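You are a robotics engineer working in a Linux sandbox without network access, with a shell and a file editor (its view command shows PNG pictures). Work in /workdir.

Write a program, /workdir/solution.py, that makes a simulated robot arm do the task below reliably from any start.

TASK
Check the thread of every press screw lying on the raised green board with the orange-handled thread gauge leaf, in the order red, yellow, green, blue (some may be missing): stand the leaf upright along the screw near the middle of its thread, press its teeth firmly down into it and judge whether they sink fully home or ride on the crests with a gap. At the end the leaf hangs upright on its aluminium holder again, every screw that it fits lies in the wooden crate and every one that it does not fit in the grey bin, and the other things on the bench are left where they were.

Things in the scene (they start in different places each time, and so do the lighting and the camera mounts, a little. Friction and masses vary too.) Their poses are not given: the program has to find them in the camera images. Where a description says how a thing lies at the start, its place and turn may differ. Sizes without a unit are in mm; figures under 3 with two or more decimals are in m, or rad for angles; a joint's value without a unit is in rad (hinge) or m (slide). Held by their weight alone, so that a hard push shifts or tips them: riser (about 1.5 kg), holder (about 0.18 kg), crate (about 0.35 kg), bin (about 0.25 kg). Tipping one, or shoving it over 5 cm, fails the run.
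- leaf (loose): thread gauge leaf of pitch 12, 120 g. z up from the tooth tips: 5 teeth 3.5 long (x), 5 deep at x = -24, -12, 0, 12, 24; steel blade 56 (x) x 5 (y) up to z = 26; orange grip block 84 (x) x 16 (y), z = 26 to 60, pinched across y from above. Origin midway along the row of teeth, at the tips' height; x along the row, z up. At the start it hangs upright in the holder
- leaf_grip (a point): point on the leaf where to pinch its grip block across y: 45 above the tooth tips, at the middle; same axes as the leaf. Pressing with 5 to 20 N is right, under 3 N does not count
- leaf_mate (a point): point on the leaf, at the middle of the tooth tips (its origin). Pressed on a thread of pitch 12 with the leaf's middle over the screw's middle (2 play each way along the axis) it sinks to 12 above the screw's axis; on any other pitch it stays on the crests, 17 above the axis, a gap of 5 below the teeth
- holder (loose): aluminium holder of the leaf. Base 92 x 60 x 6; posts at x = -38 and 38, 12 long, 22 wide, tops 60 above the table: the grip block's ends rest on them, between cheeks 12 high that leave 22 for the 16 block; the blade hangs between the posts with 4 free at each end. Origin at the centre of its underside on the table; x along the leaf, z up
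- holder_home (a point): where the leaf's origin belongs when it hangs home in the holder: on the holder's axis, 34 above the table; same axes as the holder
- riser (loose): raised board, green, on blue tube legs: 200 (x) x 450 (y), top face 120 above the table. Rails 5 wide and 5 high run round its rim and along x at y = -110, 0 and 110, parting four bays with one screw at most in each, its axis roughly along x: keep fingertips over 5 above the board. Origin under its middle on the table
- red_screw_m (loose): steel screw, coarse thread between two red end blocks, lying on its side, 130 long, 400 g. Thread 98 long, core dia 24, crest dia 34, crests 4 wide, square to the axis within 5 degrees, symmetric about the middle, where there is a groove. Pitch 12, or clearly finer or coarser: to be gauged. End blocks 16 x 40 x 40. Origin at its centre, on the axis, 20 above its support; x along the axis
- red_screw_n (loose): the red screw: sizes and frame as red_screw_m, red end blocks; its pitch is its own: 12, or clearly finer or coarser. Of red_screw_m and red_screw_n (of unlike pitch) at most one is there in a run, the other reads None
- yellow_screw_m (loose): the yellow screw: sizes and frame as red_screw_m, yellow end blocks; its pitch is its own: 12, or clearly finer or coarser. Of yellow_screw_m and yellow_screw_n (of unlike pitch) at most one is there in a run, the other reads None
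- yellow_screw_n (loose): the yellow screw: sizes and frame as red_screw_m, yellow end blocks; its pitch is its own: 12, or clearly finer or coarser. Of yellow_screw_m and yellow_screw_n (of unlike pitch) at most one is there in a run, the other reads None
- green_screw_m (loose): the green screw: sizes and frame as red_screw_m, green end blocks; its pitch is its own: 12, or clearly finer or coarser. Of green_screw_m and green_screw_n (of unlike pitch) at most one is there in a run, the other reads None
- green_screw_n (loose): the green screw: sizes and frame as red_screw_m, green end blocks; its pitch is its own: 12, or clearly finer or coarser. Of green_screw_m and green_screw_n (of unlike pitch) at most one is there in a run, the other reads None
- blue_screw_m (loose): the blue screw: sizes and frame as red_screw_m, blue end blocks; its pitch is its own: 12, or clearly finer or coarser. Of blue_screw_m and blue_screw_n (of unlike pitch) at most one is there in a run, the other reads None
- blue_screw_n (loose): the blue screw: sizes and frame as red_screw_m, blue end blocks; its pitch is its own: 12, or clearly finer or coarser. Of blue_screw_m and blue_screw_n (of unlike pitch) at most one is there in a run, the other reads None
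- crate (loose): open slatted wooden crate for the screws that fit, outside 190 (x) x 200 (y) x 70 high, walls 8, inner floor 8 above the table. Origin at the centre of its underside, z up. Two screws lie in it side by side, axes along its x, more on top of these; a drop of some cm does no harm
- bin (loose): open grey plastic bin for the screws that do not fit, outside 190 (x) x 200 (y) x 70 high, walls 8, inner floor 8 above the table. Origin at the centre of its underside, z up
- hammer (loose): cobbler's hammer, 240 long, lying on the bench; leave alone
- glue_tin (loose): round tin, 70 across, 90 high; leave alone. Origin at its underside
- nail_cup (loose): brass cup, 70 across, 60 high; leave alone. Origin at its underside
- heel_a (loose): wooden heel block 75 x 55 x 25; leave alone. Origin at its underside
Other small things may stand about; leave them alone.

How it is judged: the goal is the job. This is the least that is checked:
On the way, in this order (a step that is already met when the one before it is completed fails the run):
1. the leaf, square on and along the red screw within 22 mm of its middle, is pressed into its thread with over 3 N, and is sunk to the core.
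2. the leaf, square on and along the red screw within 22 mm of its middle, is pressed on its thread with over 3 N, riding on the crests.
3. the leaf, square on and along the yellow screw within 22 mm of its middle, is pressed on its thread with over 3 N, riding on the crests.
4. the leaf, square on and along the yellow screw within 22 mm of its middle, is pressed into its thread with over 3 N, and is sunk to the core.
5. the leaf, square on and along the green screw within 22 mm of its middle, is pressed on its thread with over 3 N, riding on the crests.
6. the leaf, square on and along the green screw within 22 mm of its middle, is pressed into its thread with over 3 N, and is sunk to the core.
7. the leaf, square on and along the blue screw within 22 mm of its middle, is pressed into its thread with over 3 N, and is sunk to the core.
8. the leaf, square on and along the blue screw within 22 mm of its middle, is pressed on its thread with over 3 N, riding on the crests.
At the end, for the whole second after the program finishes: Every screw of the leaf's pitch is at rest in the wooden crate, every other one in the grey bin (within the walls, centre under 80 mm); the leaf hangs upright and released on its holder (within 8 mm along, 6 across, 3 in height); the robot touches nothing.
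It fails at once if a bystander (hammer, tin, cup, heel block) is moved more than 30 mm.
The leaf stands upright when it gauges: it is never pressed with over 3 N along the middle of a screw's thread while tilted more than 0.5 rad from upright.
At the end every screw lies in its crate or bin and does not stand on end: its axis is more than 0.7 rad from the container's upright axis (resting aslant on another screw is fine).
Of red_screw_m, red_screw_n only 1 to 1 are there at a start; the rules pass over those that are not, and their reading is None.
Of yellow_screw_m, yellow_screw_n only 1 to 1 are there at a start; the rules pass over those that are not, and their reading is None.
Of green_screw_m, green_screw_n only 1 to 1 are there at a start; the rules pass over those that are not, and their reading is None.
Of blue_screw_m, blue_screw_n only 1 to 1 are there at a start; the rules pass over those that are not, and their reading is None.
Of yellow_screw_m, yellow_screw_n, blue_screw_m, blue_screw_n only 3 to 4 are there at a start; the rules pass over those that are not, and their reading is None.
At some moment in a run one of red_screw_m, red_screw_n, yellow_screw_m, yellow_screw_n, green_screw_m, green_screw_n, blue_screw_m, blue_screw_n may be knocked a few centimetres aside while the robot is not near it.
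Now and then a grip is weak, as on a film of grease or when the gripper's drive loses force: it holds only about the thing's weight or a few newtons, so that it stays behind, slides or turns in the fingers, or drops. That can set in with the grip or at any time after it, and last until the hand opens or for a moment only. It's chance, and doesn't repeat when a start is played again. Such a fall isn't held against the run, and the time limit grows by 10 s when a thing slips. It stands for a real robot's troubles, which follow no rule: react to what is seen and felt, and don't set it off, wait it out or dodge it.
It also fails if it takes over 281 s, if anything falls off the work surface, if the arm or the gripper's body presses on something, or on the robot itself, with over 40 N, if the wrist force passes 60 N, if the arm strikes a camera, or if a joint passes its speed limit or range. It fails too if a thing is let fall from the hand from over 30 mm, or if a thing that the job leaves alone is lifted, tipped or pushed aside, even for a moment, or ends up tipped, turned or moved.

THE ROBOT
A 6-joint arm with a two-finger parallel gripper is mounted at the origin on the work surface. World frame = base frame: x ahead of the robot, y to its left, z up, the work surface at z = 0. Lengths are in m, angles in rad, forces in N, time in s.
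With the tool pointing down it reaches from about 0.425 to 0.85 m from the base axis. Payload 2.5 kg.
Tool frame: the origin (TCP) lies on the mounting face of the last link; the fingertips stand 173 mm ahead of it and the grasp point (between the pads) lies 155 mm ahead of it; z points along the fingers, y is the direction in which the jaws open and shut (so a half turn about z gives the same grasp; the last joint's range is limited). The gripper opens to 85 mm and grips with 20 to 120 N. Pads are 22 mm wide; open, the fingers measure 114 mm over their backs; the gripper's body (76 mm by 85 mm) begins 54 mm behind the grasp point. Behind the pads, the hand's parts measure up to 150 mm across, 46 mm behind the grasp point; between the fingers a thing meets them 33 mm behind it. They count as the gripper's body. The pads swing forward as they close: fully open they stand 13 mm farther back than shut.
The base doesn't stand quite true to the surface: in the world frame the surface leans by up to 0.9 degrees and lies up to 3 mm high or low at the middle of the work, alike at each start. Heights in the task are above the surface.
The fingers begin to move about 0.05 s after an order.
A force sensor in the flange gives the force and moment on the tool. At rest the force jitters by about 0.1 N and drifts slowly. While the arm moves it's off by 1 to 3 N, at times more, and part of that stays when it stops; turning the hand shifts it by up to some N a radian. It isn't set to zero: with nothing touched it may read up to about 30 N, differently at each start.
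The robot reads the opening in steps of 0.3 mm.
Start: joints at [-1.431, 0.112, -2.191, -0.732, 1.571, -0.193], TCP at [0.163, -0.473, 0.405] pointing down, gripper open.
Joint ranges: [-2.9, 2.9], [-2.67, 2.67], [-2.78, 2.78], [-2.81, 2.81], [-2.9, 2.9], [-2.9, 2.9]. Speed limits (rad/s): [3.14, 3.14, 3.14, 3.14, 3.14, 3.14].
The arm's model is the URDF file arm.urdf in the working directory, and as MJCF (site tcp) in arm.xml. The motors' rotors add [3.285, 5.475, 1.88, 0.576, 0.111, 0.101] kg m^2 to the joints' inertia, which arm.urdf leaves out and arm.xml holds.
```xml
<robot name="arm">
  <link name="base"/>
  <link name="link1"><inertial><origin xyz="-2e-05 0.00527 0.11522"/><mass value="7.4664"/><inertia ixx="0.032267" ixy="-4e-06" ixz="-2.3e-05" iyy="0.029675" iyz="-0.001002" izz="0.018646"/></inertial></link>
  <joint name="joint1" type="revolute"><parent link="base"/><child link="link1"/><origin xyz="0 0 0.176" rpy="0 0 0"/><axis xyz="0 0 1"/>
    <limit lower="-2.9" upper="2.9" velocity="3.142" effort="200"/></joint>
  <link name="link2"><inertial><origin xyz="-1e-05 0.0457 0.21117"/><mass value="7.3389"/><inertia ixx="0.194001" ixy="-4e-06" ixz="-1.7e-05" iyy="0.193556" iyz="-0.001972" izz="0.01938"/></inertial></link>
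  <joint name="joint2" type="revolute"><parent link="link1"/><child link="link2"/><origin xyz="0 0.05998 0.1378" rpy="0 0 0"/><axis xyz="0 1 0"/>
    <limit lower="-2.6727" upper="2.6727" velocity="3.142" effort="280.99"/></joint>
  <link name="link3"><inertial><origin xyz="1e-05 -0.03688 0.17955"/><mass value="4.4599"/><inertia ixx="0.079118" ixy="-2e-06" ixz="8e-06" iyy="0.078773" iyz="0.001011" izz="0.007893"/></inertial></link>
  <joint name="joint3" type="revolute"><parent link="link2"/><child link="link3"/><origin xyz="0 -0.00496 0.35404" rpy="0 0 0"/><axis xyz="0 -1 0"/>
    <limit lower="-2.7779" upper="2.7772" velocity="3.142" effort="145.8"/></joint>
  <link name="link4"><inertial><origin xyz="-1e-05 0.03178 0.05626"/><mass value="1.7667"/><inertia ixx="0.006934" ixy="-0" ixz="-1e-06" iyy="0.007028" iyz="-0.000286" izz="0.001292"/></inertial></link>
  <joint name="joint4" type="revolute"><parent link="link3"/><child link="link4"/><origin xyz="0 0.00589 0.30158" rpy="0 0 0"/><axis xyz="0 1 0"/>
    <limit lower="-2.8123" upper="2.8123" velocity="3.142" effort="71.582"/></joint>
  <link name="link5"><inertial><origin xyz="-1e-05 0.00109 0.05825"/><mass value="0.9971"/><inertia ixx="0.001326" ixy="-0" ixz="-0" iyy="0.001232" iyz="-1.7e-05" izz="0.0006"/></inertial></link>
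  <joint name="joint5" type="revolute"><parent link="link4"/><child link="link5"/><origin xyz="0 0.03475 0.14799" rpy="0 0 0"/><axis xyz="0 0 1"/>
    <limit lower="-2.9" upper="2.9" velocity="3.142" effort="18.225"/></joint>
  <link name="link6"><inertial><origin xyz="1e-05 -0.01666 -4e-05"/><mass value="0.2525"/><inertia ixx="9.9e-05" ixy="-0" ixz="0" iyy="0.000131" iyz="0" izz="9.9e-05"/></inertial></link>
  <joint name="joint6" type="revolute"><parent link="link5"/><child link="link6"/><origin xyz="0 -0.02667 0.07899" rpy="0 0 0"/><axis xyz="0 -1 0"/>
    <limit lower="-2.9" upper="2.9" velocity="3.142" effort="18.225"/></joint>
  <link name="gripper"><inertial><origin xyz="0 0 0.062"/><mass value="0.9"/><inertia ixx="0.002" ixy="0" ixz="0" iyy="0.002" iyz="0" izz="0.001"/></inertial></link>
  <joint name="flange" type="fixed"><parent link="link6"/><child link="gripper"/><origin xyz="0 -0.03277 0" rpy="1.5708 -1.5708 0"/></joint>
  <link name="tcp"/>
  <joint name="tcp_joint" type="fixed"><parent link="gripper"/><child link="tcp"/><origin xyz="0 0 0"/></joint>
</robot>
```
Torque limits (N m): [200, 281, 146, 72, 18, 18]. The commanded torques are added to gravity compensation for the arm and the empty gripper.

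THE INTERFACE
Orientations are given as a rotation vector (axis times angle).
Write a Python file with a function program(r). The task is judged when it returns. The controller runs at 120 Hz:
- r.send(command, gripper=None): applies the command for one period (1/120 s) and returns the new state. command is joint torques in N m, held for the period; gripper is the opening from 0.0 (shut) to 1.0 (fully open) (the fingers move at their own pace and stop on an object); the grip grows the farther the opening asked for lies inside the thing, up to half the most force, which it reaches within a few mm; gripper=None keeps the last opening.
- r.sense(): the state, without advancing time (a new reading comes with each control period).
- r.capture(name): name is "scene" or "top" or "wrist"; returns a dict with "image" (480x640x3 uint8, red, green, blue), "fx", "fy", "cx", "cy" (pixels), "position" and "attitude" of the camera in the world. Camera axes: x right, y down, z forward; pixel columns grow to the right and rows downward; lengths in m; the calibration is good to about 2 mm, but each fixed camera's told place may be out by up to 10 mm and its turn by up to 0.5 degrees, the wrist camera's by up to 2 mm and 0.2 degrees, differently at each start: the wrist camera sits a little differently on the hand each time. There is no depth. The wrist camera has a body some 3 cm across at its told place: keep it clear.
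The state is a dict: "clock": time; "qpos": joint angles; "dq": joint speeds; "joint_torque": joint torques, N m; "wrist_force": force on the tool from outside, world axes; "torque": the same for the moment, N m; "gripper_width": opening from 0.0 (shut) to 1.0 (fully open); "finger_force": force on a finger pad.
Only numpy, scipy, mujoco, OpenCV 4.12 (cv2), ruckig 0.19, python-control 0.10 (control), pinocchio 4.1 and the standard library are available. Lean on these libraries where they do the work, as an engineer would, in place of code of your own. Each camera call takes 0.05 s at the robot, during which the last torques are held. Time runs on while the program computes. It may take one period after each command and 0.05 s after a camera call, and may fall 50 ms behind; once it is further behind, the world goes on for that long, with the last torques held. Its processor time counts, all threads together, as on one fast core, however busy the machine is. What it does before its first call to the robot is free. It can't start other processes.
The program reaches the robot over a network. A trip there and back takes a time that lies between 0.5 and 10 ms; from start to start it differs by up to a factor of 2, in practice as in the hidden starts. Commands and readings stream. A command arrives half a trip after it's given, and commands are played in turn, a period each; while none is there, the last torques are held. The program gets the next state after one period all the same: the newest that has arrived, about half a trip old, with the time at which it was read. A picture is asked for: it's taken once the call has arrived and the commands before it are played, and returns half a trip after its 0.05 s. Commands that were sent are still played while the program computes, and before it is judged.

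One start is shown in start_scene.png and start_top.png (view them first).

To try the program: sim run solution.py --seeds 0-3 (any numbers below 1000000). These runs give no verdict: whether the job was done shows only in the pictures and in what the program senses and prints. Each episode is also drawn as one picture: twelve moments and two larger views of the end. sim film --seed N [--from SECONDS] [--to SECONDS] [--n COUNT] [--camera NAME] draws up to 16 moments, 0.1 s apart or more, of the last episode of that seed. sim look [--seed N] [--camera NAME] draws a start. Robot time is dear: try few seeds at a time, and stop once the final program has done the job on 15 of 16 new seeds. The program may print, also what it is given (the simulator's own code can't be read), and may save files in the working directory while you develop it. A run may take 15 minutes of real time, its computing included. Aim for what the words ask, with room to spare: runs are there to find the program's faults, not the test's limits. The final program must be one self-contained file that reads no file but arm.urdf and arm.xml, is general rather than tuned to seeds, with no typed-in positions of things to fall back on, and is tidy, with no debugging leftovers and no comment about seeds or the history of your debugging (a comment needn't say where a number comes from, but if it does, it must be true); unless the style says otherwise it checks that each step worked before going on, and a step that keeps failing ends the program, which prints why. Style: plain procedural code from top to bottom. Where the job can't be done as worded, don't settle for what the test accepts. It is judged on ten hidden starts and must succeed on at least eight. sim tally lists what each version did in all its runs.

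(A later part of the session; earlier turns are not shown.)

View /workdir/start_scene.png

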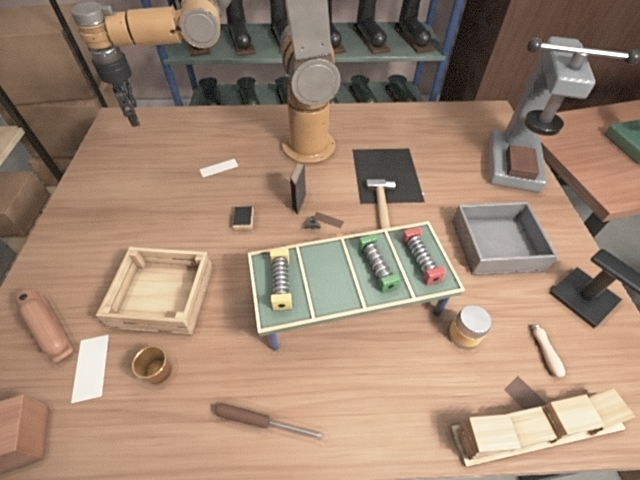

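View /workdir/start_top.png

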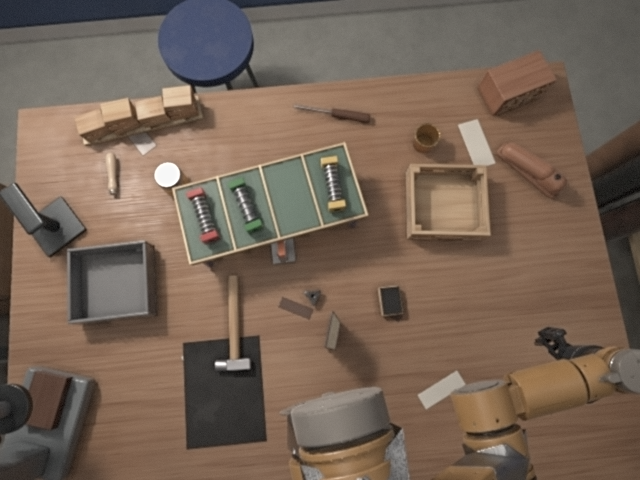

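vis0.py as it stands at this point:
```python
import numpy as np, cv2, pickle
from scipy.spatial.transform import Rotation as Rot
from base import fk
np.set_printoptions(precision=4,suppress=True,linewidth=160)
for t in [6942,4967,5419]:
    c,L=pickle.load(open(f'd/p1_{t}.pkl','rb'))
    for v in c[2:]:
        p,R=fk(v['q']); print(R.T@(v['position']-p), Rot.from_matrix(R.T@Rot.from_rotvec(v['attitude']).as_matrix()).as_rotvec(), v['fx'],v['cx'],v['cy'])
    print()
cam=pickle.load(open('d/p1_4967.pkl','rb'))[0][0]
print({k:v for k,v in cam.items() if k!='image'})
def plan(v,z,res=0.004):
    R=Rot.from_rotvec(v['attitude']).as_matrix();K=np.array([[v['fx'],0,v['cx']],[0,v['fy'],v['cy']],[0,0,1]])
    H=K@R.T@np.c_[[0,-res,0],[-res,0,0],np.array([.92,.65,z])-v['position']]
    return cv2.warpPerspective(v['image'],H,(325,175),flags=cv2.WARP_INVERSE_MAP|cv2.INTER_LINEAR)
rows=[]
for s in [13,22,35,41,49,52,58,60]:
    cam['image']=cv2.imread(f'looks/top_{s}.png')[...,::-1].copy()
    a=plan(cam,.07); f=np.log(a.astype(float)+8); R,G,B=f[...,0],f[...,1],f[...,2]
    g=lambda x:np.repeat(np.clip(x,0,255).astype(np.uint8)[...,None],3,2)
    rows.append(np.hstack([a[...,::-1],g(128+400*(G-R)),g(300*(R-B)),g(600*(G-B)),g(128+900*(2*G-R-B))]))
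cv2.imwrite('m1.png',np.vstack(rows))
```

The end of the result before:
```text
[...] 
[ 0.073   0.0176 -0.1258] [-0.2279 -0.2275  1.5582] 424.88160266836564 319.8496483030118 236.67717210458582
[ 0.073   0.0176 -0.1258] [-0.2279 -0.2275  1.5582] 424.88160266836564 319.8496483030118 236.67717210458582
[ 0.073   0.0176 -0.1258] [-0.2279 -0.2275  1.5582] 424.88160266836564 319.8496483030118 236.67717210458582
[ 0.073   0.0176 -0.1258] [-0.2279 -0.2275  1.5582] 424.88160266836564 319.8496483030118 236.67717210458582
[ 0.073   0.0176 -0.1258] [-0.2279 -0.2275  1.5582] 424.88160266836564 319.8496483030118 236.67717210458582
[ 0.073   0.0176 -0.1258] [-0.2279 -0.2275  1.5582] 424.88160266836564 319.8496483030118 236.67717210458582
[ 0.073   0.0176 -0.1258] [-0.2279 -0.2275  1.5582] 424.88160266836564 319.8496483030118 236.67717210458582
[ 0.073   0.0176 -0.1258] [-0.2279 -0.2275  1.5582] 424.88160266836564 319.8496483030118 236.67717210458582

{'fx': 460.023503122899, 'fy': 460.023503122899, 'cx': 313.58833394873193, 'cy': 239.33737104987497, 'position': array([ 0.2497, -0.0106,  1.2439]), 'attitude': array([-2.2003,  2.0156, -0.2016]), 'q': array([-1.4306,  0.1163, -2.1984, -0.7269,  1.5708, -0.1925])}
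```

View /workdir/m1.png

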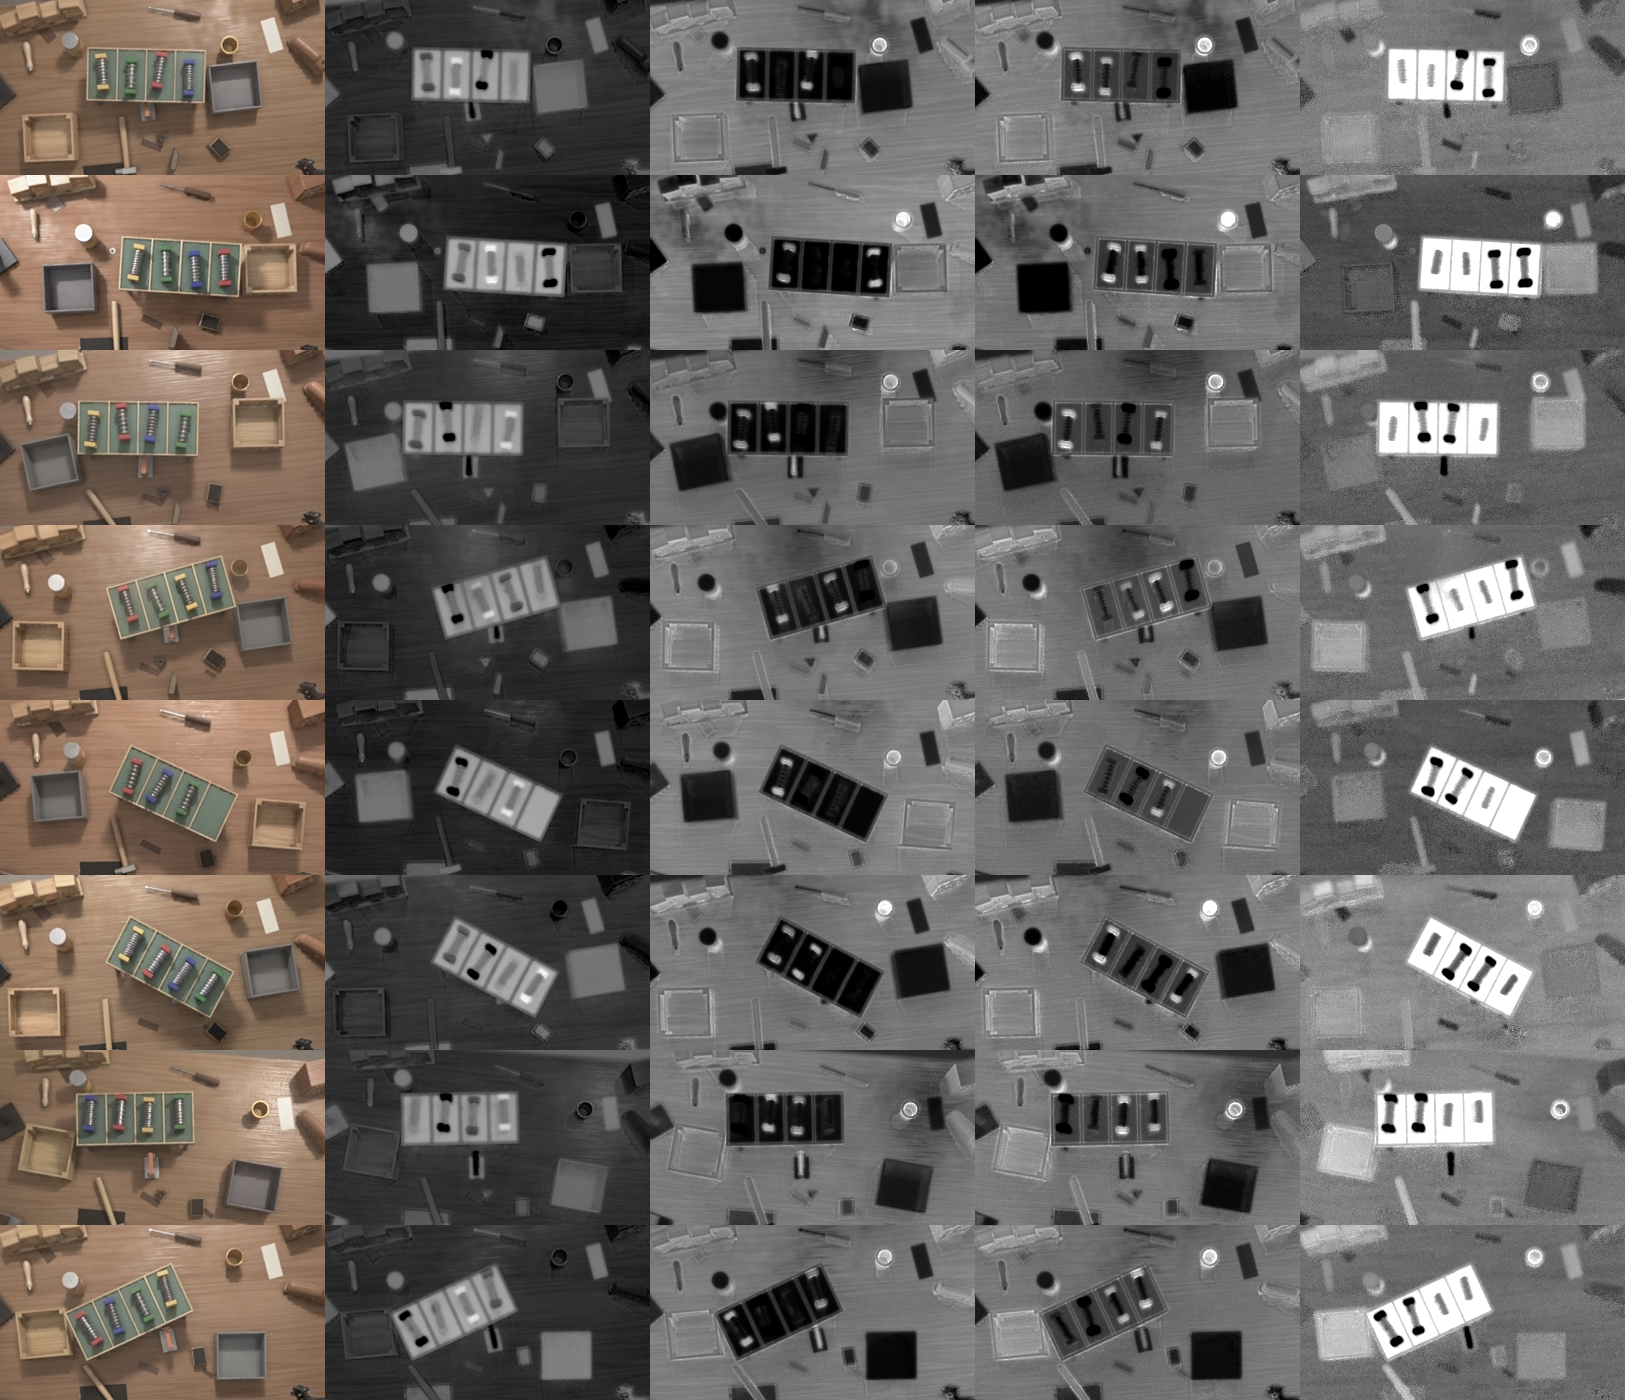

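```bash
cd /workdir; cat > vis.py <<'E'
import numpy as np, cv2, itertools
from scipy.optimize import least_squares
from scipy.spatial.transform import Rotation as Rot
cv2.setNumThreads(1)
S={'mount':np.eye(4)}
def pose(x=0.,y=0.,z=0.,yaw=0.,pitch=0.,roll=0.):
    T=np.eye(4); T[:3,:3]=Rot.from_euler('ZYX',[yaw,pitch,roll]).as_matrix(); T[:3,3]=x,y,z; return T
def twist(v):
    T=np.eye(4); T[:3,:3]=cv2.Rodrigues(np.array(v[3:6],float))[0]; T[:3,3]=v[:3]; return T
def apply(T,P): return np.asarray(P)@T[:3,:3].T+T[:3,3]
inv=np.linalg.inv
def heading(T): return np.arctan2(T[1,0],T[0,0])
def mkview(c,name):
    v=dict(name=name,K=np.array([[c['fx'],0,c['cx']],[0,c['fy'],c['cy']],[0,0,1]]),told=twist(np.r_[c['position'],c['attitude']]),
      log=np.log(cv2.GaussianBlur(c['image'].astype(np.float32),(0,0),0.7)+10),image=c['image'])
    m=np.ones((480,640),np.uint8)
    if name=='wrist':
        cv2.fillPoly(m,[np.array(p) for p in ([(0,350),(105,295),(160,295),(160,380),(125,425),(340,425),(380,395),(380,295),(440,295),(500,365),(590,375),(640,440),(640,480),(0,480)],)],0)
    v['clear']=m
    return v
def camera(v,mount=None):
    return v['told']@(S['mount'] if mount is None else mount) if v['name']=='wrist' else v['told']
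def project(v,P,mount=None):
    p=apply(inv(camera(v,mount)),P)@v['K'].T
    return p[...,:2]/np.maximum(p[...,2:],1e-3)
def corners(c,size):
    return np.array(c)+np.array(list(itertools.product((-.5,.5),repeat=3)))*size
def plan(v,w,T,half,res):
    """feature on plane z=0 of T; index [i,j] is x,y"""
    n=(2*np.array(half)/res).astype(int)//2*2+1
    A=inv(camera(v))@T@np.array([[0,res,-res*(n[0]//2)],[res,0,-res*(n[1]//2)],[0,0,0],[0,0,1]])
    H=v['K']@A[:3]; fl=cv2.WARP_INVERSE_MAP|cv2.INTER_LINEAR
    f=cv2.warpPerspective(v['log']@np.float32(w),H,(n[1],n[0]),flags=fl)
    ok=cv2.warpPerspective(v['clear'].astype(np.float32),H,(n[1],n[0]),flags=fl)>.99
    return f,ok
def stencil(rects,yaw,res,reach):
    n=int(reach/res); x,y=np.mgrid[-n:n+1,-n:n+1]*res
    u,w=x*np.cos(yaw)+y*np.sin(yaw),y*np.cos(yaw)-x*np.sin(yaw)
    k=np.zeros(x.shape,np.float32)
    for cx,cy,sx,sy in rects:
        k=np.maximum(k,np.clip((sx/2-abs(u-cx))/res+.5,0,1)*np.clip((sy/2-abs(w-cy))/res+.5,0,1))
    return k.astype(np.float32)
def match(f,inside,outside,yaws,res,reach):
    best=(-np.inf,)
    for yaw in yaws:
        a=stencil(inside,yaw,res,reach); b=np.clip(stencil(outside,yaw,res,reach)-a,0,1)
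        sc=cv2.filter2D(f,-1,a/a.sum()-b/b.sum(),borderType=cv2.BORDER_CONSTANT)
        i,j=np.unravel_index(sc.argmax(),sc.shape)
        best=max(best,(sc[i,j],(i-f.shape[0]//2)*res,(j-f.shape[1]//2)*res,yaw))
    return best[0],pose(best[1],best[2],0,best[3])
def outline(v,T,box,spacing):
    C=corners(*box); uv=project(v,apply(T,C))
    hull=cv2.convexHull(uv.astype(np.float32),returnPoints=False).ravel()
    P,N=[],[]
    for a,b in zip(hull,np.roll(hull,-1)):
        d=uv[b]-uv[a]; L=np.linalg.norm(d); n=min(int(L/spacing),60)
        if n<1: continue
        nrm=np.array([d[1],-d[0]])/L
        nrm*=np.sign(nrm@(uv[a]-uv.mean(0)))
        t=((np.arange(n)+1)/(n+1))[:,None]
        P.append(C[a]+t*(C[b]-C[a])); N.append(np.tile(nrm,(n,1)))
    return (np.vstack(P),np.vstack(N)) if P else (np.zeros((0,3)),np.zeros((0,2)))
def sample(img,uv):
    return cv2.remap(img,uv[...,0].astype(np.float32),uv[...,1].astype(np.float32),cv2.INTER_LINEAR)
def edges(v,T,part,radius,hidden):
    box,w,least=part
    P,N=outline(v,T,box,4)
    if not len(P): return P,N,N,0
    uv=project(v,apply(T,P)); t=np.arange(-radius-1,radius+1.01,.5)
    line=uv[:,None]+t[:,None]*N[:,None]
    seen=sample(hidden,line).min(1)>0
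    f=sample(v['log'],line)@np.float32(w)
    g=f[:,:-4]-f[:,4:]
    if least<0: g=abs(g)
    k=(g*(1-.3*(t[2:-2]/radius)**2)).argmax(1).clip(1,g.shape[1]-2); i=np.arange(len(k))
    a,b,c=g[i,k-1],g[i,k],g[i,k+1]
    ok=seen&(b>abs(least))&(b>=a)&(b>=c)
    at=t[2:-2][k]+.25*(a-c)/np.minimum(a-2*b+c,-1e-6)
    return P[ok],N[ok],(uv+at[:,None]*N)[ok],seen.sum()
def fit(views,T,parts,slack,radii=(10,5,3),blockers=(),mount_slack=None,dbg=None):
    slack=np.r_[slack,np.zeros(6) if mount_slack is None else mount_slack]; free=slack>0
    x=np.zeros(12); T0=T; M0=S['mount']
    masks=[]
    for v in views:
        m=v['clear'].copy()
        for Tb,box in blockers:
            cv2.fillConvexPoly(m,cv2.convexHull(project(v,apply(Tb,corners(*box))).clip(-1e4,1e4).astype(np.int32)),0)
        masks.append(m)
    for radius in radii:
        found=[[edges(v,T,p,radius,m) for p in parts] for v,m in zip(views,masks)]
        tried=sum(e[3] for f in found for e in f)
        data=[[np.vstack([e[k] for e in f]) for k in range(3)] for f in found]
        def resid(u):
            x[free]=u*slack[free]; T=T0@twist(x[:6]); M=M0@twist(x[6:])
            return np.concatenate([((project(v,apply(T,P),M)-uv)*N).sum(1) for v,(P,N,uv) in zip(views,data)])
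        def cost(u):
            e=resid(u); return np.r_[e/np.sqrt(1+(e/(radius/3))**2/2),u*3]
        u=least_squares(cost,x[free]/slack[free],max_nfev=8,diff_step=None,xtol=1e-4,ftol=1e-4).x
        e=resid(u); T=T0@twist(x[:6]); S['mount']=M0@twist(x[6:])
    if dbg:
        ims=[]
        for v,(P,N,uv) in zip(views,data):
            im=cv2.resize(v['image'][...,::-1],None,fx=2,fy=2,interpolation=cv2.INTER_CUBIC)
            for p in project(v,apply(T,P)): cv2.circle(im,tuple((2*p+.5).round().astype(int)),1,(255,0,0),-1)
            for p in uv: cv2.circle(im,tuple((2*p+.5).round().astype(int)),1,(0,0,255),-1)
            ims.append(im)
        if len(ims)%2: ims.append(im*0)
        cv2.imwrite(dbg,np.vstack([np.hstack(ims[i:i+2]) for i in range(0,len(ims),2)]))
        print('   n',len(e),tried,'med',np.median(abs(e)))
    good=(abs(e)<1.5).sum()
    return T,good/max(tried,1),good
GREEN=(-1,2,-1); GREY=(-1,0,1); WARM=(1,-1,0)
RAILS=[(((0,y,.1225),(.19,.005,.005)),WARM,.04) for y in (-.11,0,.11)]
BAYS=[(((0,y,.1225),(.19,.005,.005)),WARM,.04) for y in (-.2225,.2225)]+[(((x,0,.1225),(.005,.44,.005)),WARM,.04) for x in (-.0975,.0975)]
WORK=pose(.6,0,0)
def coarse(top):
    out={}
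    T=WORK@pose(z=.12); f,ok=plan(top,GREEN,T,(.36,.66),.005); f=np.clip(f-np.median(f),-.05,.15)*ok
    s,B=match(f,[(0,0,.2,.45)],[(0,0,.25,.5)],np.arange(-1.56,1.57,.04),.005,.28); out['board']=(s,T@B@pose(z=-.12))
    T=WORK@pose(z=.06)
    for name,w,cap in (('crate',GREEN,.06),('bin',GREY,.35)):
        f,ok=plan(top,w,T,(.36,.66),.005); f=np.clip(f-np.median(f),-cap/3,cap)/cap*ok
        m=np.ones((480,640),np.uint8); cv2.fillConvexPoly(m,cv2.convexHull(project(top,apply(out['board'][1],corners((0,0,.12),(.21,.46,.01)))).astype(np.int32)),0)
        f*=plan(dict(top,clear=m),w,T,(.36,.66),.005)[1]
        s,B=match(f,[(0,0,.19,.2)],[(0,0,.25,.26)],np.arange(-.78,.79,.06),.005,.19); out[name]=(s,T@B@pose(z=-.06))
    return out
E
cat > t1.py <<'E'
from vis import *
import pickle,time
np.set_printoptions(precision=4,suppress=True,linewidth=160)
cam=pickle.load(open('d/p1_4967.pkl','rb'))[0][0]
ims=[]
for s in range(13,61):
    cam['image']=cv2.imread(f'looks/top_{s}.png')[...,::-1].copy()
    v=mkview(cam,'top'); t=time.time(); o=coarse(v); 
    print(s,[(k,round(float(a),2),T[:2,3].round(2).tolist(),round(float(heading(T)),2)) for k,(a,T) in o.items()],round(time.time()-t,2))
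    im=cam['image'][...,::-1].copy()
    for k,b in (('board',((0,0,.12),(.2,.45,0))),('crate',((0,0,.07),(.19,.2,0))),('bin',((0,0,.07),(.19,.2,0)))):
        cv2.polylines(im,[cv2.convexHull(project(v,apply(o[k][1],corners(*b))).astype(np.int32))],True,(0,0,255) if k=='bin' else (255,0,0))
    ims.append(cv2.resize(im[90:370,60:560],None,fx=.64,fy=.64,interpolation=cv2.INTER_AREA))
cv2.imwrite('m1.png',np.vstack([np.hstack(ims[i:i+6]) for i in range(0,48,6)]))
for t in [6942,4967,5419]:
    S['mount']=np.eye(4)
    c,L=pickle.load(open(f'd/p1_{t}.pkl','rb'))
    top=mkview(c[0],'top'); W=[mkview(x,'wrist') for x in c[2:]]
    B=coarse(top)['board'][1]; t0=time.time()
    B,q,n=fit([top],B,RAILS+BAYS,[.02,.02,0,0,0,.1],(5,3,2)); print(B[:3,3],heading(B),q)
    B,q,n=fit([W[1]],B,RAILS+BAYS,[.02,.02,.005,0,0,.1],(24,12,5)); print(B[:3,3],heading(B),q)
    B,q,n=fit(W,B,RAILS+BAYS,[.02,.02,.01,.02,.02,.1],(12,6,3,3),mount_slack=[.002]*3+[.003]*3,dbg='m2.png' if t==4967 else None); print(B[:3,3],heading(B),B[:3,2],q,n,time.time()-t0)
    print('mount',S['mount'][:3,3],Rot.from_matrix(S['mount'][:3,:3]).as_rotvec())
    for v in W[-2:]:
        y=np.linspace(-.2,.2,200); z=np.arange(.098,.130,.0005)
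        P=np.stack(np.broadcast_arrays(-.1,y[:,None],z[None]),-1); uv=project(v,apply(B,P))
        ok=sample(v['clear'],uv).min(1)>0
        f=(sample(v['log'],uv)[ok]@np.float32([-1,1,0])).mean(0); g=np.gradient(f); print('  edges',z[g.argmax()],z[g.argmin()], g[10:30].round(3))
E
python3 t1.py
```

View /workdir/m1.png

```text
13 [('board', 0.11, [0.6, 0.06], -0.04), ('crate', 0.37, [0.36, 0.46], 0.06), ('bin', 0.76, [0.58, -0.29], 0.12)] 0.55
14 [('board', 0.11, [0.58, -0.06], -0.2), ('crate', 0.69, [0.39, 0.55], 0.0), ('bin', 0.9, [0.43, -0.39], 0.0)] 0.42
15 [('board', 0.1, [0.65, 0.08], 0.28), ('crate', 0.51, [0.38, 0.32], 0.06), ('bin', 0.74, [0.59, -0.3], 0.18)] 0.53
16 [('board', 0.11, [0.63, 0.04], 0.12), ('crate', 0.78, [0.4, -0.28], -0.12), ('bin', 0.91, [0.4, -0.28], -0.12)] 0.54
17 [('board', 0.1, [0.64, 0.04], 0.36), ('crate', 0.45, [0.62, -0.38], 0.0), ('bin', 0.75, [0.4, 0.44], 0.0)] 0.46
18 [('board', 0.1, [0.6, 0.08], 0.52), ('crate', 0.53, [0.46, 0.5], 0.06), ('bin', 0.81, [0.53, -0.44], 0.18)] 0.46
19 [('board', 0.11, [0.53, 0.08], -0.24), ('crate', 0.37, [0.87, 0.56], 0.12), ('bin', 0.87, [0.62, -0.28], 0.12)] 0.55
20 [('board', 0.1, [0.59, -0.04], -0.24), ('crate', 0.71, [0.4, -0.36], 0.0), ('bin', 0.79, [0.44, 0.37], 0.18)] 0.47
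21 [('board', 0.1, [0.63, -0.03], -0.24), ('crate', 0.36, [0.39, 0.42], 0.18), ('bin', 0.71, [0.39, 0.42], 0.18)] 0.47
22 [('board', 0.09, [0.54, 0.0], -0.04), ('crate', 0.66, [0.55, -0.44], 0.0), ('bin', 0.79, [0.47, 0.38], 0.06)] 0.48
23 [('board', 0.1, [0.61, 0.06], 0.4), ('crate', 0.72, [0.53, 0.46], 0.06), ('bin', 0.81, [0.55, -0.36], 0.06)] 0.48
24 [('board', 0.11, [0.65, 0.06], 0.28), ('crate', 0.76, [0.42, 0.36], 0.12), ('bin', 0.83, [0.48, -0.38], 0.0)] 0.48
25 [('board', 0.09, [0.66, 0.12], 0.4), ('crate', 0.33, [0.54, -0.26], 0.0), ('bin', 0.74, [0.42, 0.47], 0.12)] 0.47
26 [('board', 0.11, [0.55, -0.04], -0.08), ('crate', 0.65, [0.42, 0.32], 0.18), ('bin', 0.85, [0.56, -0.4], 0.06)] 0.48
27 [('board', 0.11, [0.6, 0.04], -0.28), ('crate', 0.81, [0.48, 0.4], 0.18), ('bin', 0.8, [0.58, -0.36], 0.12)] 0.42
28 [('board', 0.1, [0.6, 0.11], 0.2), ('crate', 0.58, [0.45, -0.4], 0.18), ('bin', 0.88, [0.46, 0.44], 0.06)] 0.39
29 [('board', 0.09, [0.7, -0.02], -0.2), ('crate', 0.75, [0.42, 0.34], 0.18), ('bin', 0.73, [0.48, -0.5], 0.12)] 0.4
30 [('board', 0.1, [0.52, -0.02], -0.08), ('crate', 0.62, [0.53, 0.4], -0.06), ('bin', 0.82, [0.48, -0.42], 0.0)] 0.4
31 [('board', 0.11, [0.54, -0.06], -0.36), ('crate', 0.74, [0.55, -0.47], 0.18), ('bin', 0.78, [0.48, 0.42], 0.18)] 0.44
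32 [('board', 0.1, [0.66, 0.15], 0.48), ('crate', 0.71, [0.36, 0.49], 0.18), ('bin', 0.84, [0.5, -0.31], 0.06)] 0.43
33 [('board', 0.09, [0.67, 0.18], 0.2), ('crate', 0.29, [0.76, -0.1], -0.6), ('bin', 0.78, [0.54, -0.44], 0.12)] 0.53
34 [('board', 0.1, [0.66, 0.0], 0.2), ('crate', 0.45, [0.52, -0.43], 0.06), ('bin', 0.6, [0.47, 0.38], 0.24)] 0.46
35 [('board', 0.1, [0.59, 0.1], 0.0), ('crate', 0.64, [0.62, -0.38], -0.06), ('bin', 0.62, [0.48, 0.46], 0.18)] 0.5
36 [('board', 0.1, [0.57, 0.1], 0.04), ('crate', 0.83, [0.36, 0.53], 0.0), ('bin', 0.75, [0.36, 0.54], -0.06)] 0.45
37 [('board', 0.1, [0.64, -0.01], 0.2), ('crate', 0.83, [0.33, 0.42], 0.12), ('bin', 0.79, [0.46, -0.46], 0.24)] 0.49
38 [('board', 0.1, [0.59, -0.06], -0.32), ('crate', 0.73, [0.5, -0.46], 0.0), ('bin', 0.8, [0.46, 0.46], -0.06)] 0.45
39 [('board', 0.11, [0.61, 0.08], 0.16), ('crate', 0.47, [0.36, 0.38], 0.12), ('bin', 0.85, [0.46, -0.46], 0.06)] 0.4
40 [('board', 0.11, [0.6, 0.06], 0.08), ('crate', 0.69, [0.57, -0.32], 0.0), ('bin', 0.74, [0.36, 0.48], 0.06)] 0.42
41 [('board', 0.09, [0.62, -0.03], 0.28), ('crate', 0.75, [0.43, 0.5], -0.06), ('bin', 0.68, [0.53, -0.41], 0.12)] 0.42
42 [('board', 0.08, [0.7, 0.12], 0.2), ('crate', 0.57, [0.52, 0.48], 0.12), ('bin', 0.61, [0.64, -0.24], 0.0)] 0.44
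43 [('board', 0.09, [0.72, -0.05], -0.2), ('crate', 0.46, [0.45, -0.43], 0.0), ('bin', 0.76, [0.5, 0.48], 0.06)] 0.41
44 [('board', 0.1, [0.54, 0.06], 0.16), ('crate', 0.73, [0.43, 0.48], 0.12), ('bin', 0.89, [0.62, -0.28], 0.06)] 0.47
45 [('board', 0.1, [0.65, 0.12], 0.04), ('crate', 0.66, [0.39, 0.51], 0.0), ('bin', 0.83, [0.48, -0.29], 0.06)] 0.51
46 [('board', 0.1, [0.69, 0.01], 0.16), ('crate', 0.71, [0.44, 0.46], 0.06), ('bin', 0.79, [0.6, -0.41], 0.06)] 0.47
47 [('board', 0.1, [0.67, 0.1], 0.16), ('crate', 0.4, [0.88, 0.57], 0.24), ('bin', 0.83, [0.39, 0.31], 0.06)] 0.48
48 [('board', 0.1, [0.72, -0.02], -0.08), ('crate', 0.71, [0.52, -0.4], 0.18), ('bin', 0.85, [0.4, 0.42], 0.0)] 0.47
49 [('board', 0.11, [0.53, -0.04], -0.44), ('crate', 0.79, [0.42, -0.46], -0.06), ('bin', 0.78, [0.54, 0.42], 0.12)] 0.48
50 [('board', 0.1, [0.58, -0.01], -0.24), ('crate', 0.48, [0.48, -0.38], 0.12), ('bin', 0.8, [0.4, 0.43], 0.18)] 0.47
51 [('board', 0.11, [0.62, -0.03], -0.4), ('crate', 0.79, [0.33, 0.46], 0.06), ('bin', 0.86, [0.4, -0.36], 0.06)] 0.47
52 [('board', 0.09, [0.54, -0.02], -0.48), ('crate', 0.34, [0.9, 0.4], 0.06), ('bin', 0.76, [0.54, -0.44], 0.18)] 0.47
53 [('board', 0.09, [0.66, 0.08], 0.28), ('crate', 0.32, [0.36, 0.36], 0.18), ('bin', 0.81, [0.44, -0.32], 0.06)] 0.41
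54 [('board', 0.1, [0.68, -0.01], 0.0), ('crate', 0.68, [0.44, -0.38], 0.0), ('bin', 0.8, [0.38, 0.34], 0.06)] 0.43
55 [('board', 0.11, [0.56, -0.06], -0.4), ('crate', 0.46, [0.46, -0.44], 0.12), ('bin', 0.84, [0.38, 0.47], 0.12)] 0.43
56 [('board', 0.11, [0.59, 0.04], -0.2), ('crate', 0.24, [0.84, -0.34], -0.12), ('bin', 0.86, [0.59, -0.42], 0.18)] 0.41
57 [('board', 0.09, [0.58, -0.03], 0.24), ('crate', 0.37, [0.92, 0.38], 0.0), ('bin', 0.82, [0.44, 0.34], 0.0)] 0.42
58 [('board', 0.09, [0.62, 0.1], 0.04), ('crate', 0.71, [0.52, 0.48], -0.18), ('bin', 0.62, [0.38, -0.37], -0.18)] 0.43
59 [('board', 0.1, [0.65, 0.0], 0.36), ('crate', 0.68, [0.56, -0.41], 0.18), ('bin', 0.72, [0.52, 0.34], 0.12)] 0.45
60 [('board', 0.09, [0.56, 0.12], 0.44), ('crate', 0.68, [0.48, 0.49], 0.12), ('bin', 0.89, [0.4, -0.32], 0.0)] 0.48
[ 0.5875 -0.0325 -0.    ] -0.22711783758044696 0.3644067796610169
[ 0.584  -0.0365 -0.0012] -0.21903126641112855 0.4357615894039735
[ 0.5827 -0.0377 -0.0014] -0.21946597658865594 [ 0.0155 -0.003   0.9999] 0.46654411764705883 1269 0.455641508102417
mount [-0.001  -0.0009  0.0009] [-0.0003  0.0046  0.0031]
  edges 0.10350000000000001 0.12000000000000002 [0.036 0.038 0.031 0.022 0.015 0.011 0.01  0.01  0.008 0.007 0.005 0.004 0.003 0.002 0.002 0.001 0.001 0.001 0.001 0.001]
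  edges 0.10400000000000001 0.12000000000000002 [0.023 0.031 0.032 0.028 0.021 0.016 0.013 0.011 0.01  0.008 0.006 0.005 0.004 0.003 0.002 0.001 0.001 0.001 0.001 0.001]
[ 0.5497 -0.0761  0.    ] -0.08708207379916155 0.4152542372881356
[ 0.5581 -0.0837 -0.0029] -0.0783327457028734 0.4677871148459384
   n 1714 2872 med 0.6623140088126191
[ 0.5544 -0.0843 -0.0012] -0.07938043805759884 [ 0.0164 -0.003   0.9999] 0.5543175487465181 1592 0.9921295642852783
mount [-0.0001  0.0003 -0.0009] [-0.0014  0.0018  0.0035]
  edges 0.11300000000000002 0.12750000000000003 [ 0.     0.    -0.    -0.    -0.    -0.     0.     0.     0.     0.     0.001  0.001  0.002  0.002  0.003  0.004  0.005  0.009  0.012  0.016]
  edges 0.11300000000000002 0.12750000000000003 [-0.    -0.     0.     0.     0.    -0.    -0.    -0.    -0.     0.     0.001  0.001  0.002  0.003  0.003  0.005  0.007  0.011  0.016  0.019]
[0.5804 0.0416 0.    ] -0.01301269652430037 0.38596491228070173
[0.594  0.0431 0.0016] -0.016848850718679226 0.38366718027734975
[ 0.5951  0.046  -0.0017] -0.015307771196198708 [ 0.0111 -0.0011  0.9999] 0.5050465838509317 1301 0.4237794876098633
mount [-0.0008 -0.0012 -0.0003] [ 0.0007 -0.0012 -0.001 ]
  edges 0.12600000000000003 0.12000000000000002 [0.031 0.031 0.025 0.02  0.017 0.015 0.014 0.012 0.01  0.007 0.005 0.003 0.002 0.001 0.    0.    0.    0.    0.    0.   ]
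  edges 0.12550000000000003 0.11950000000000002 [0.023 0.019 0.013 0.011 0.012 0.013 0.012 0.01  0.008 0.006 0.004 0.003 0.001 0.001 0.001 0.001 0.    0.    0.001 0.001]
```

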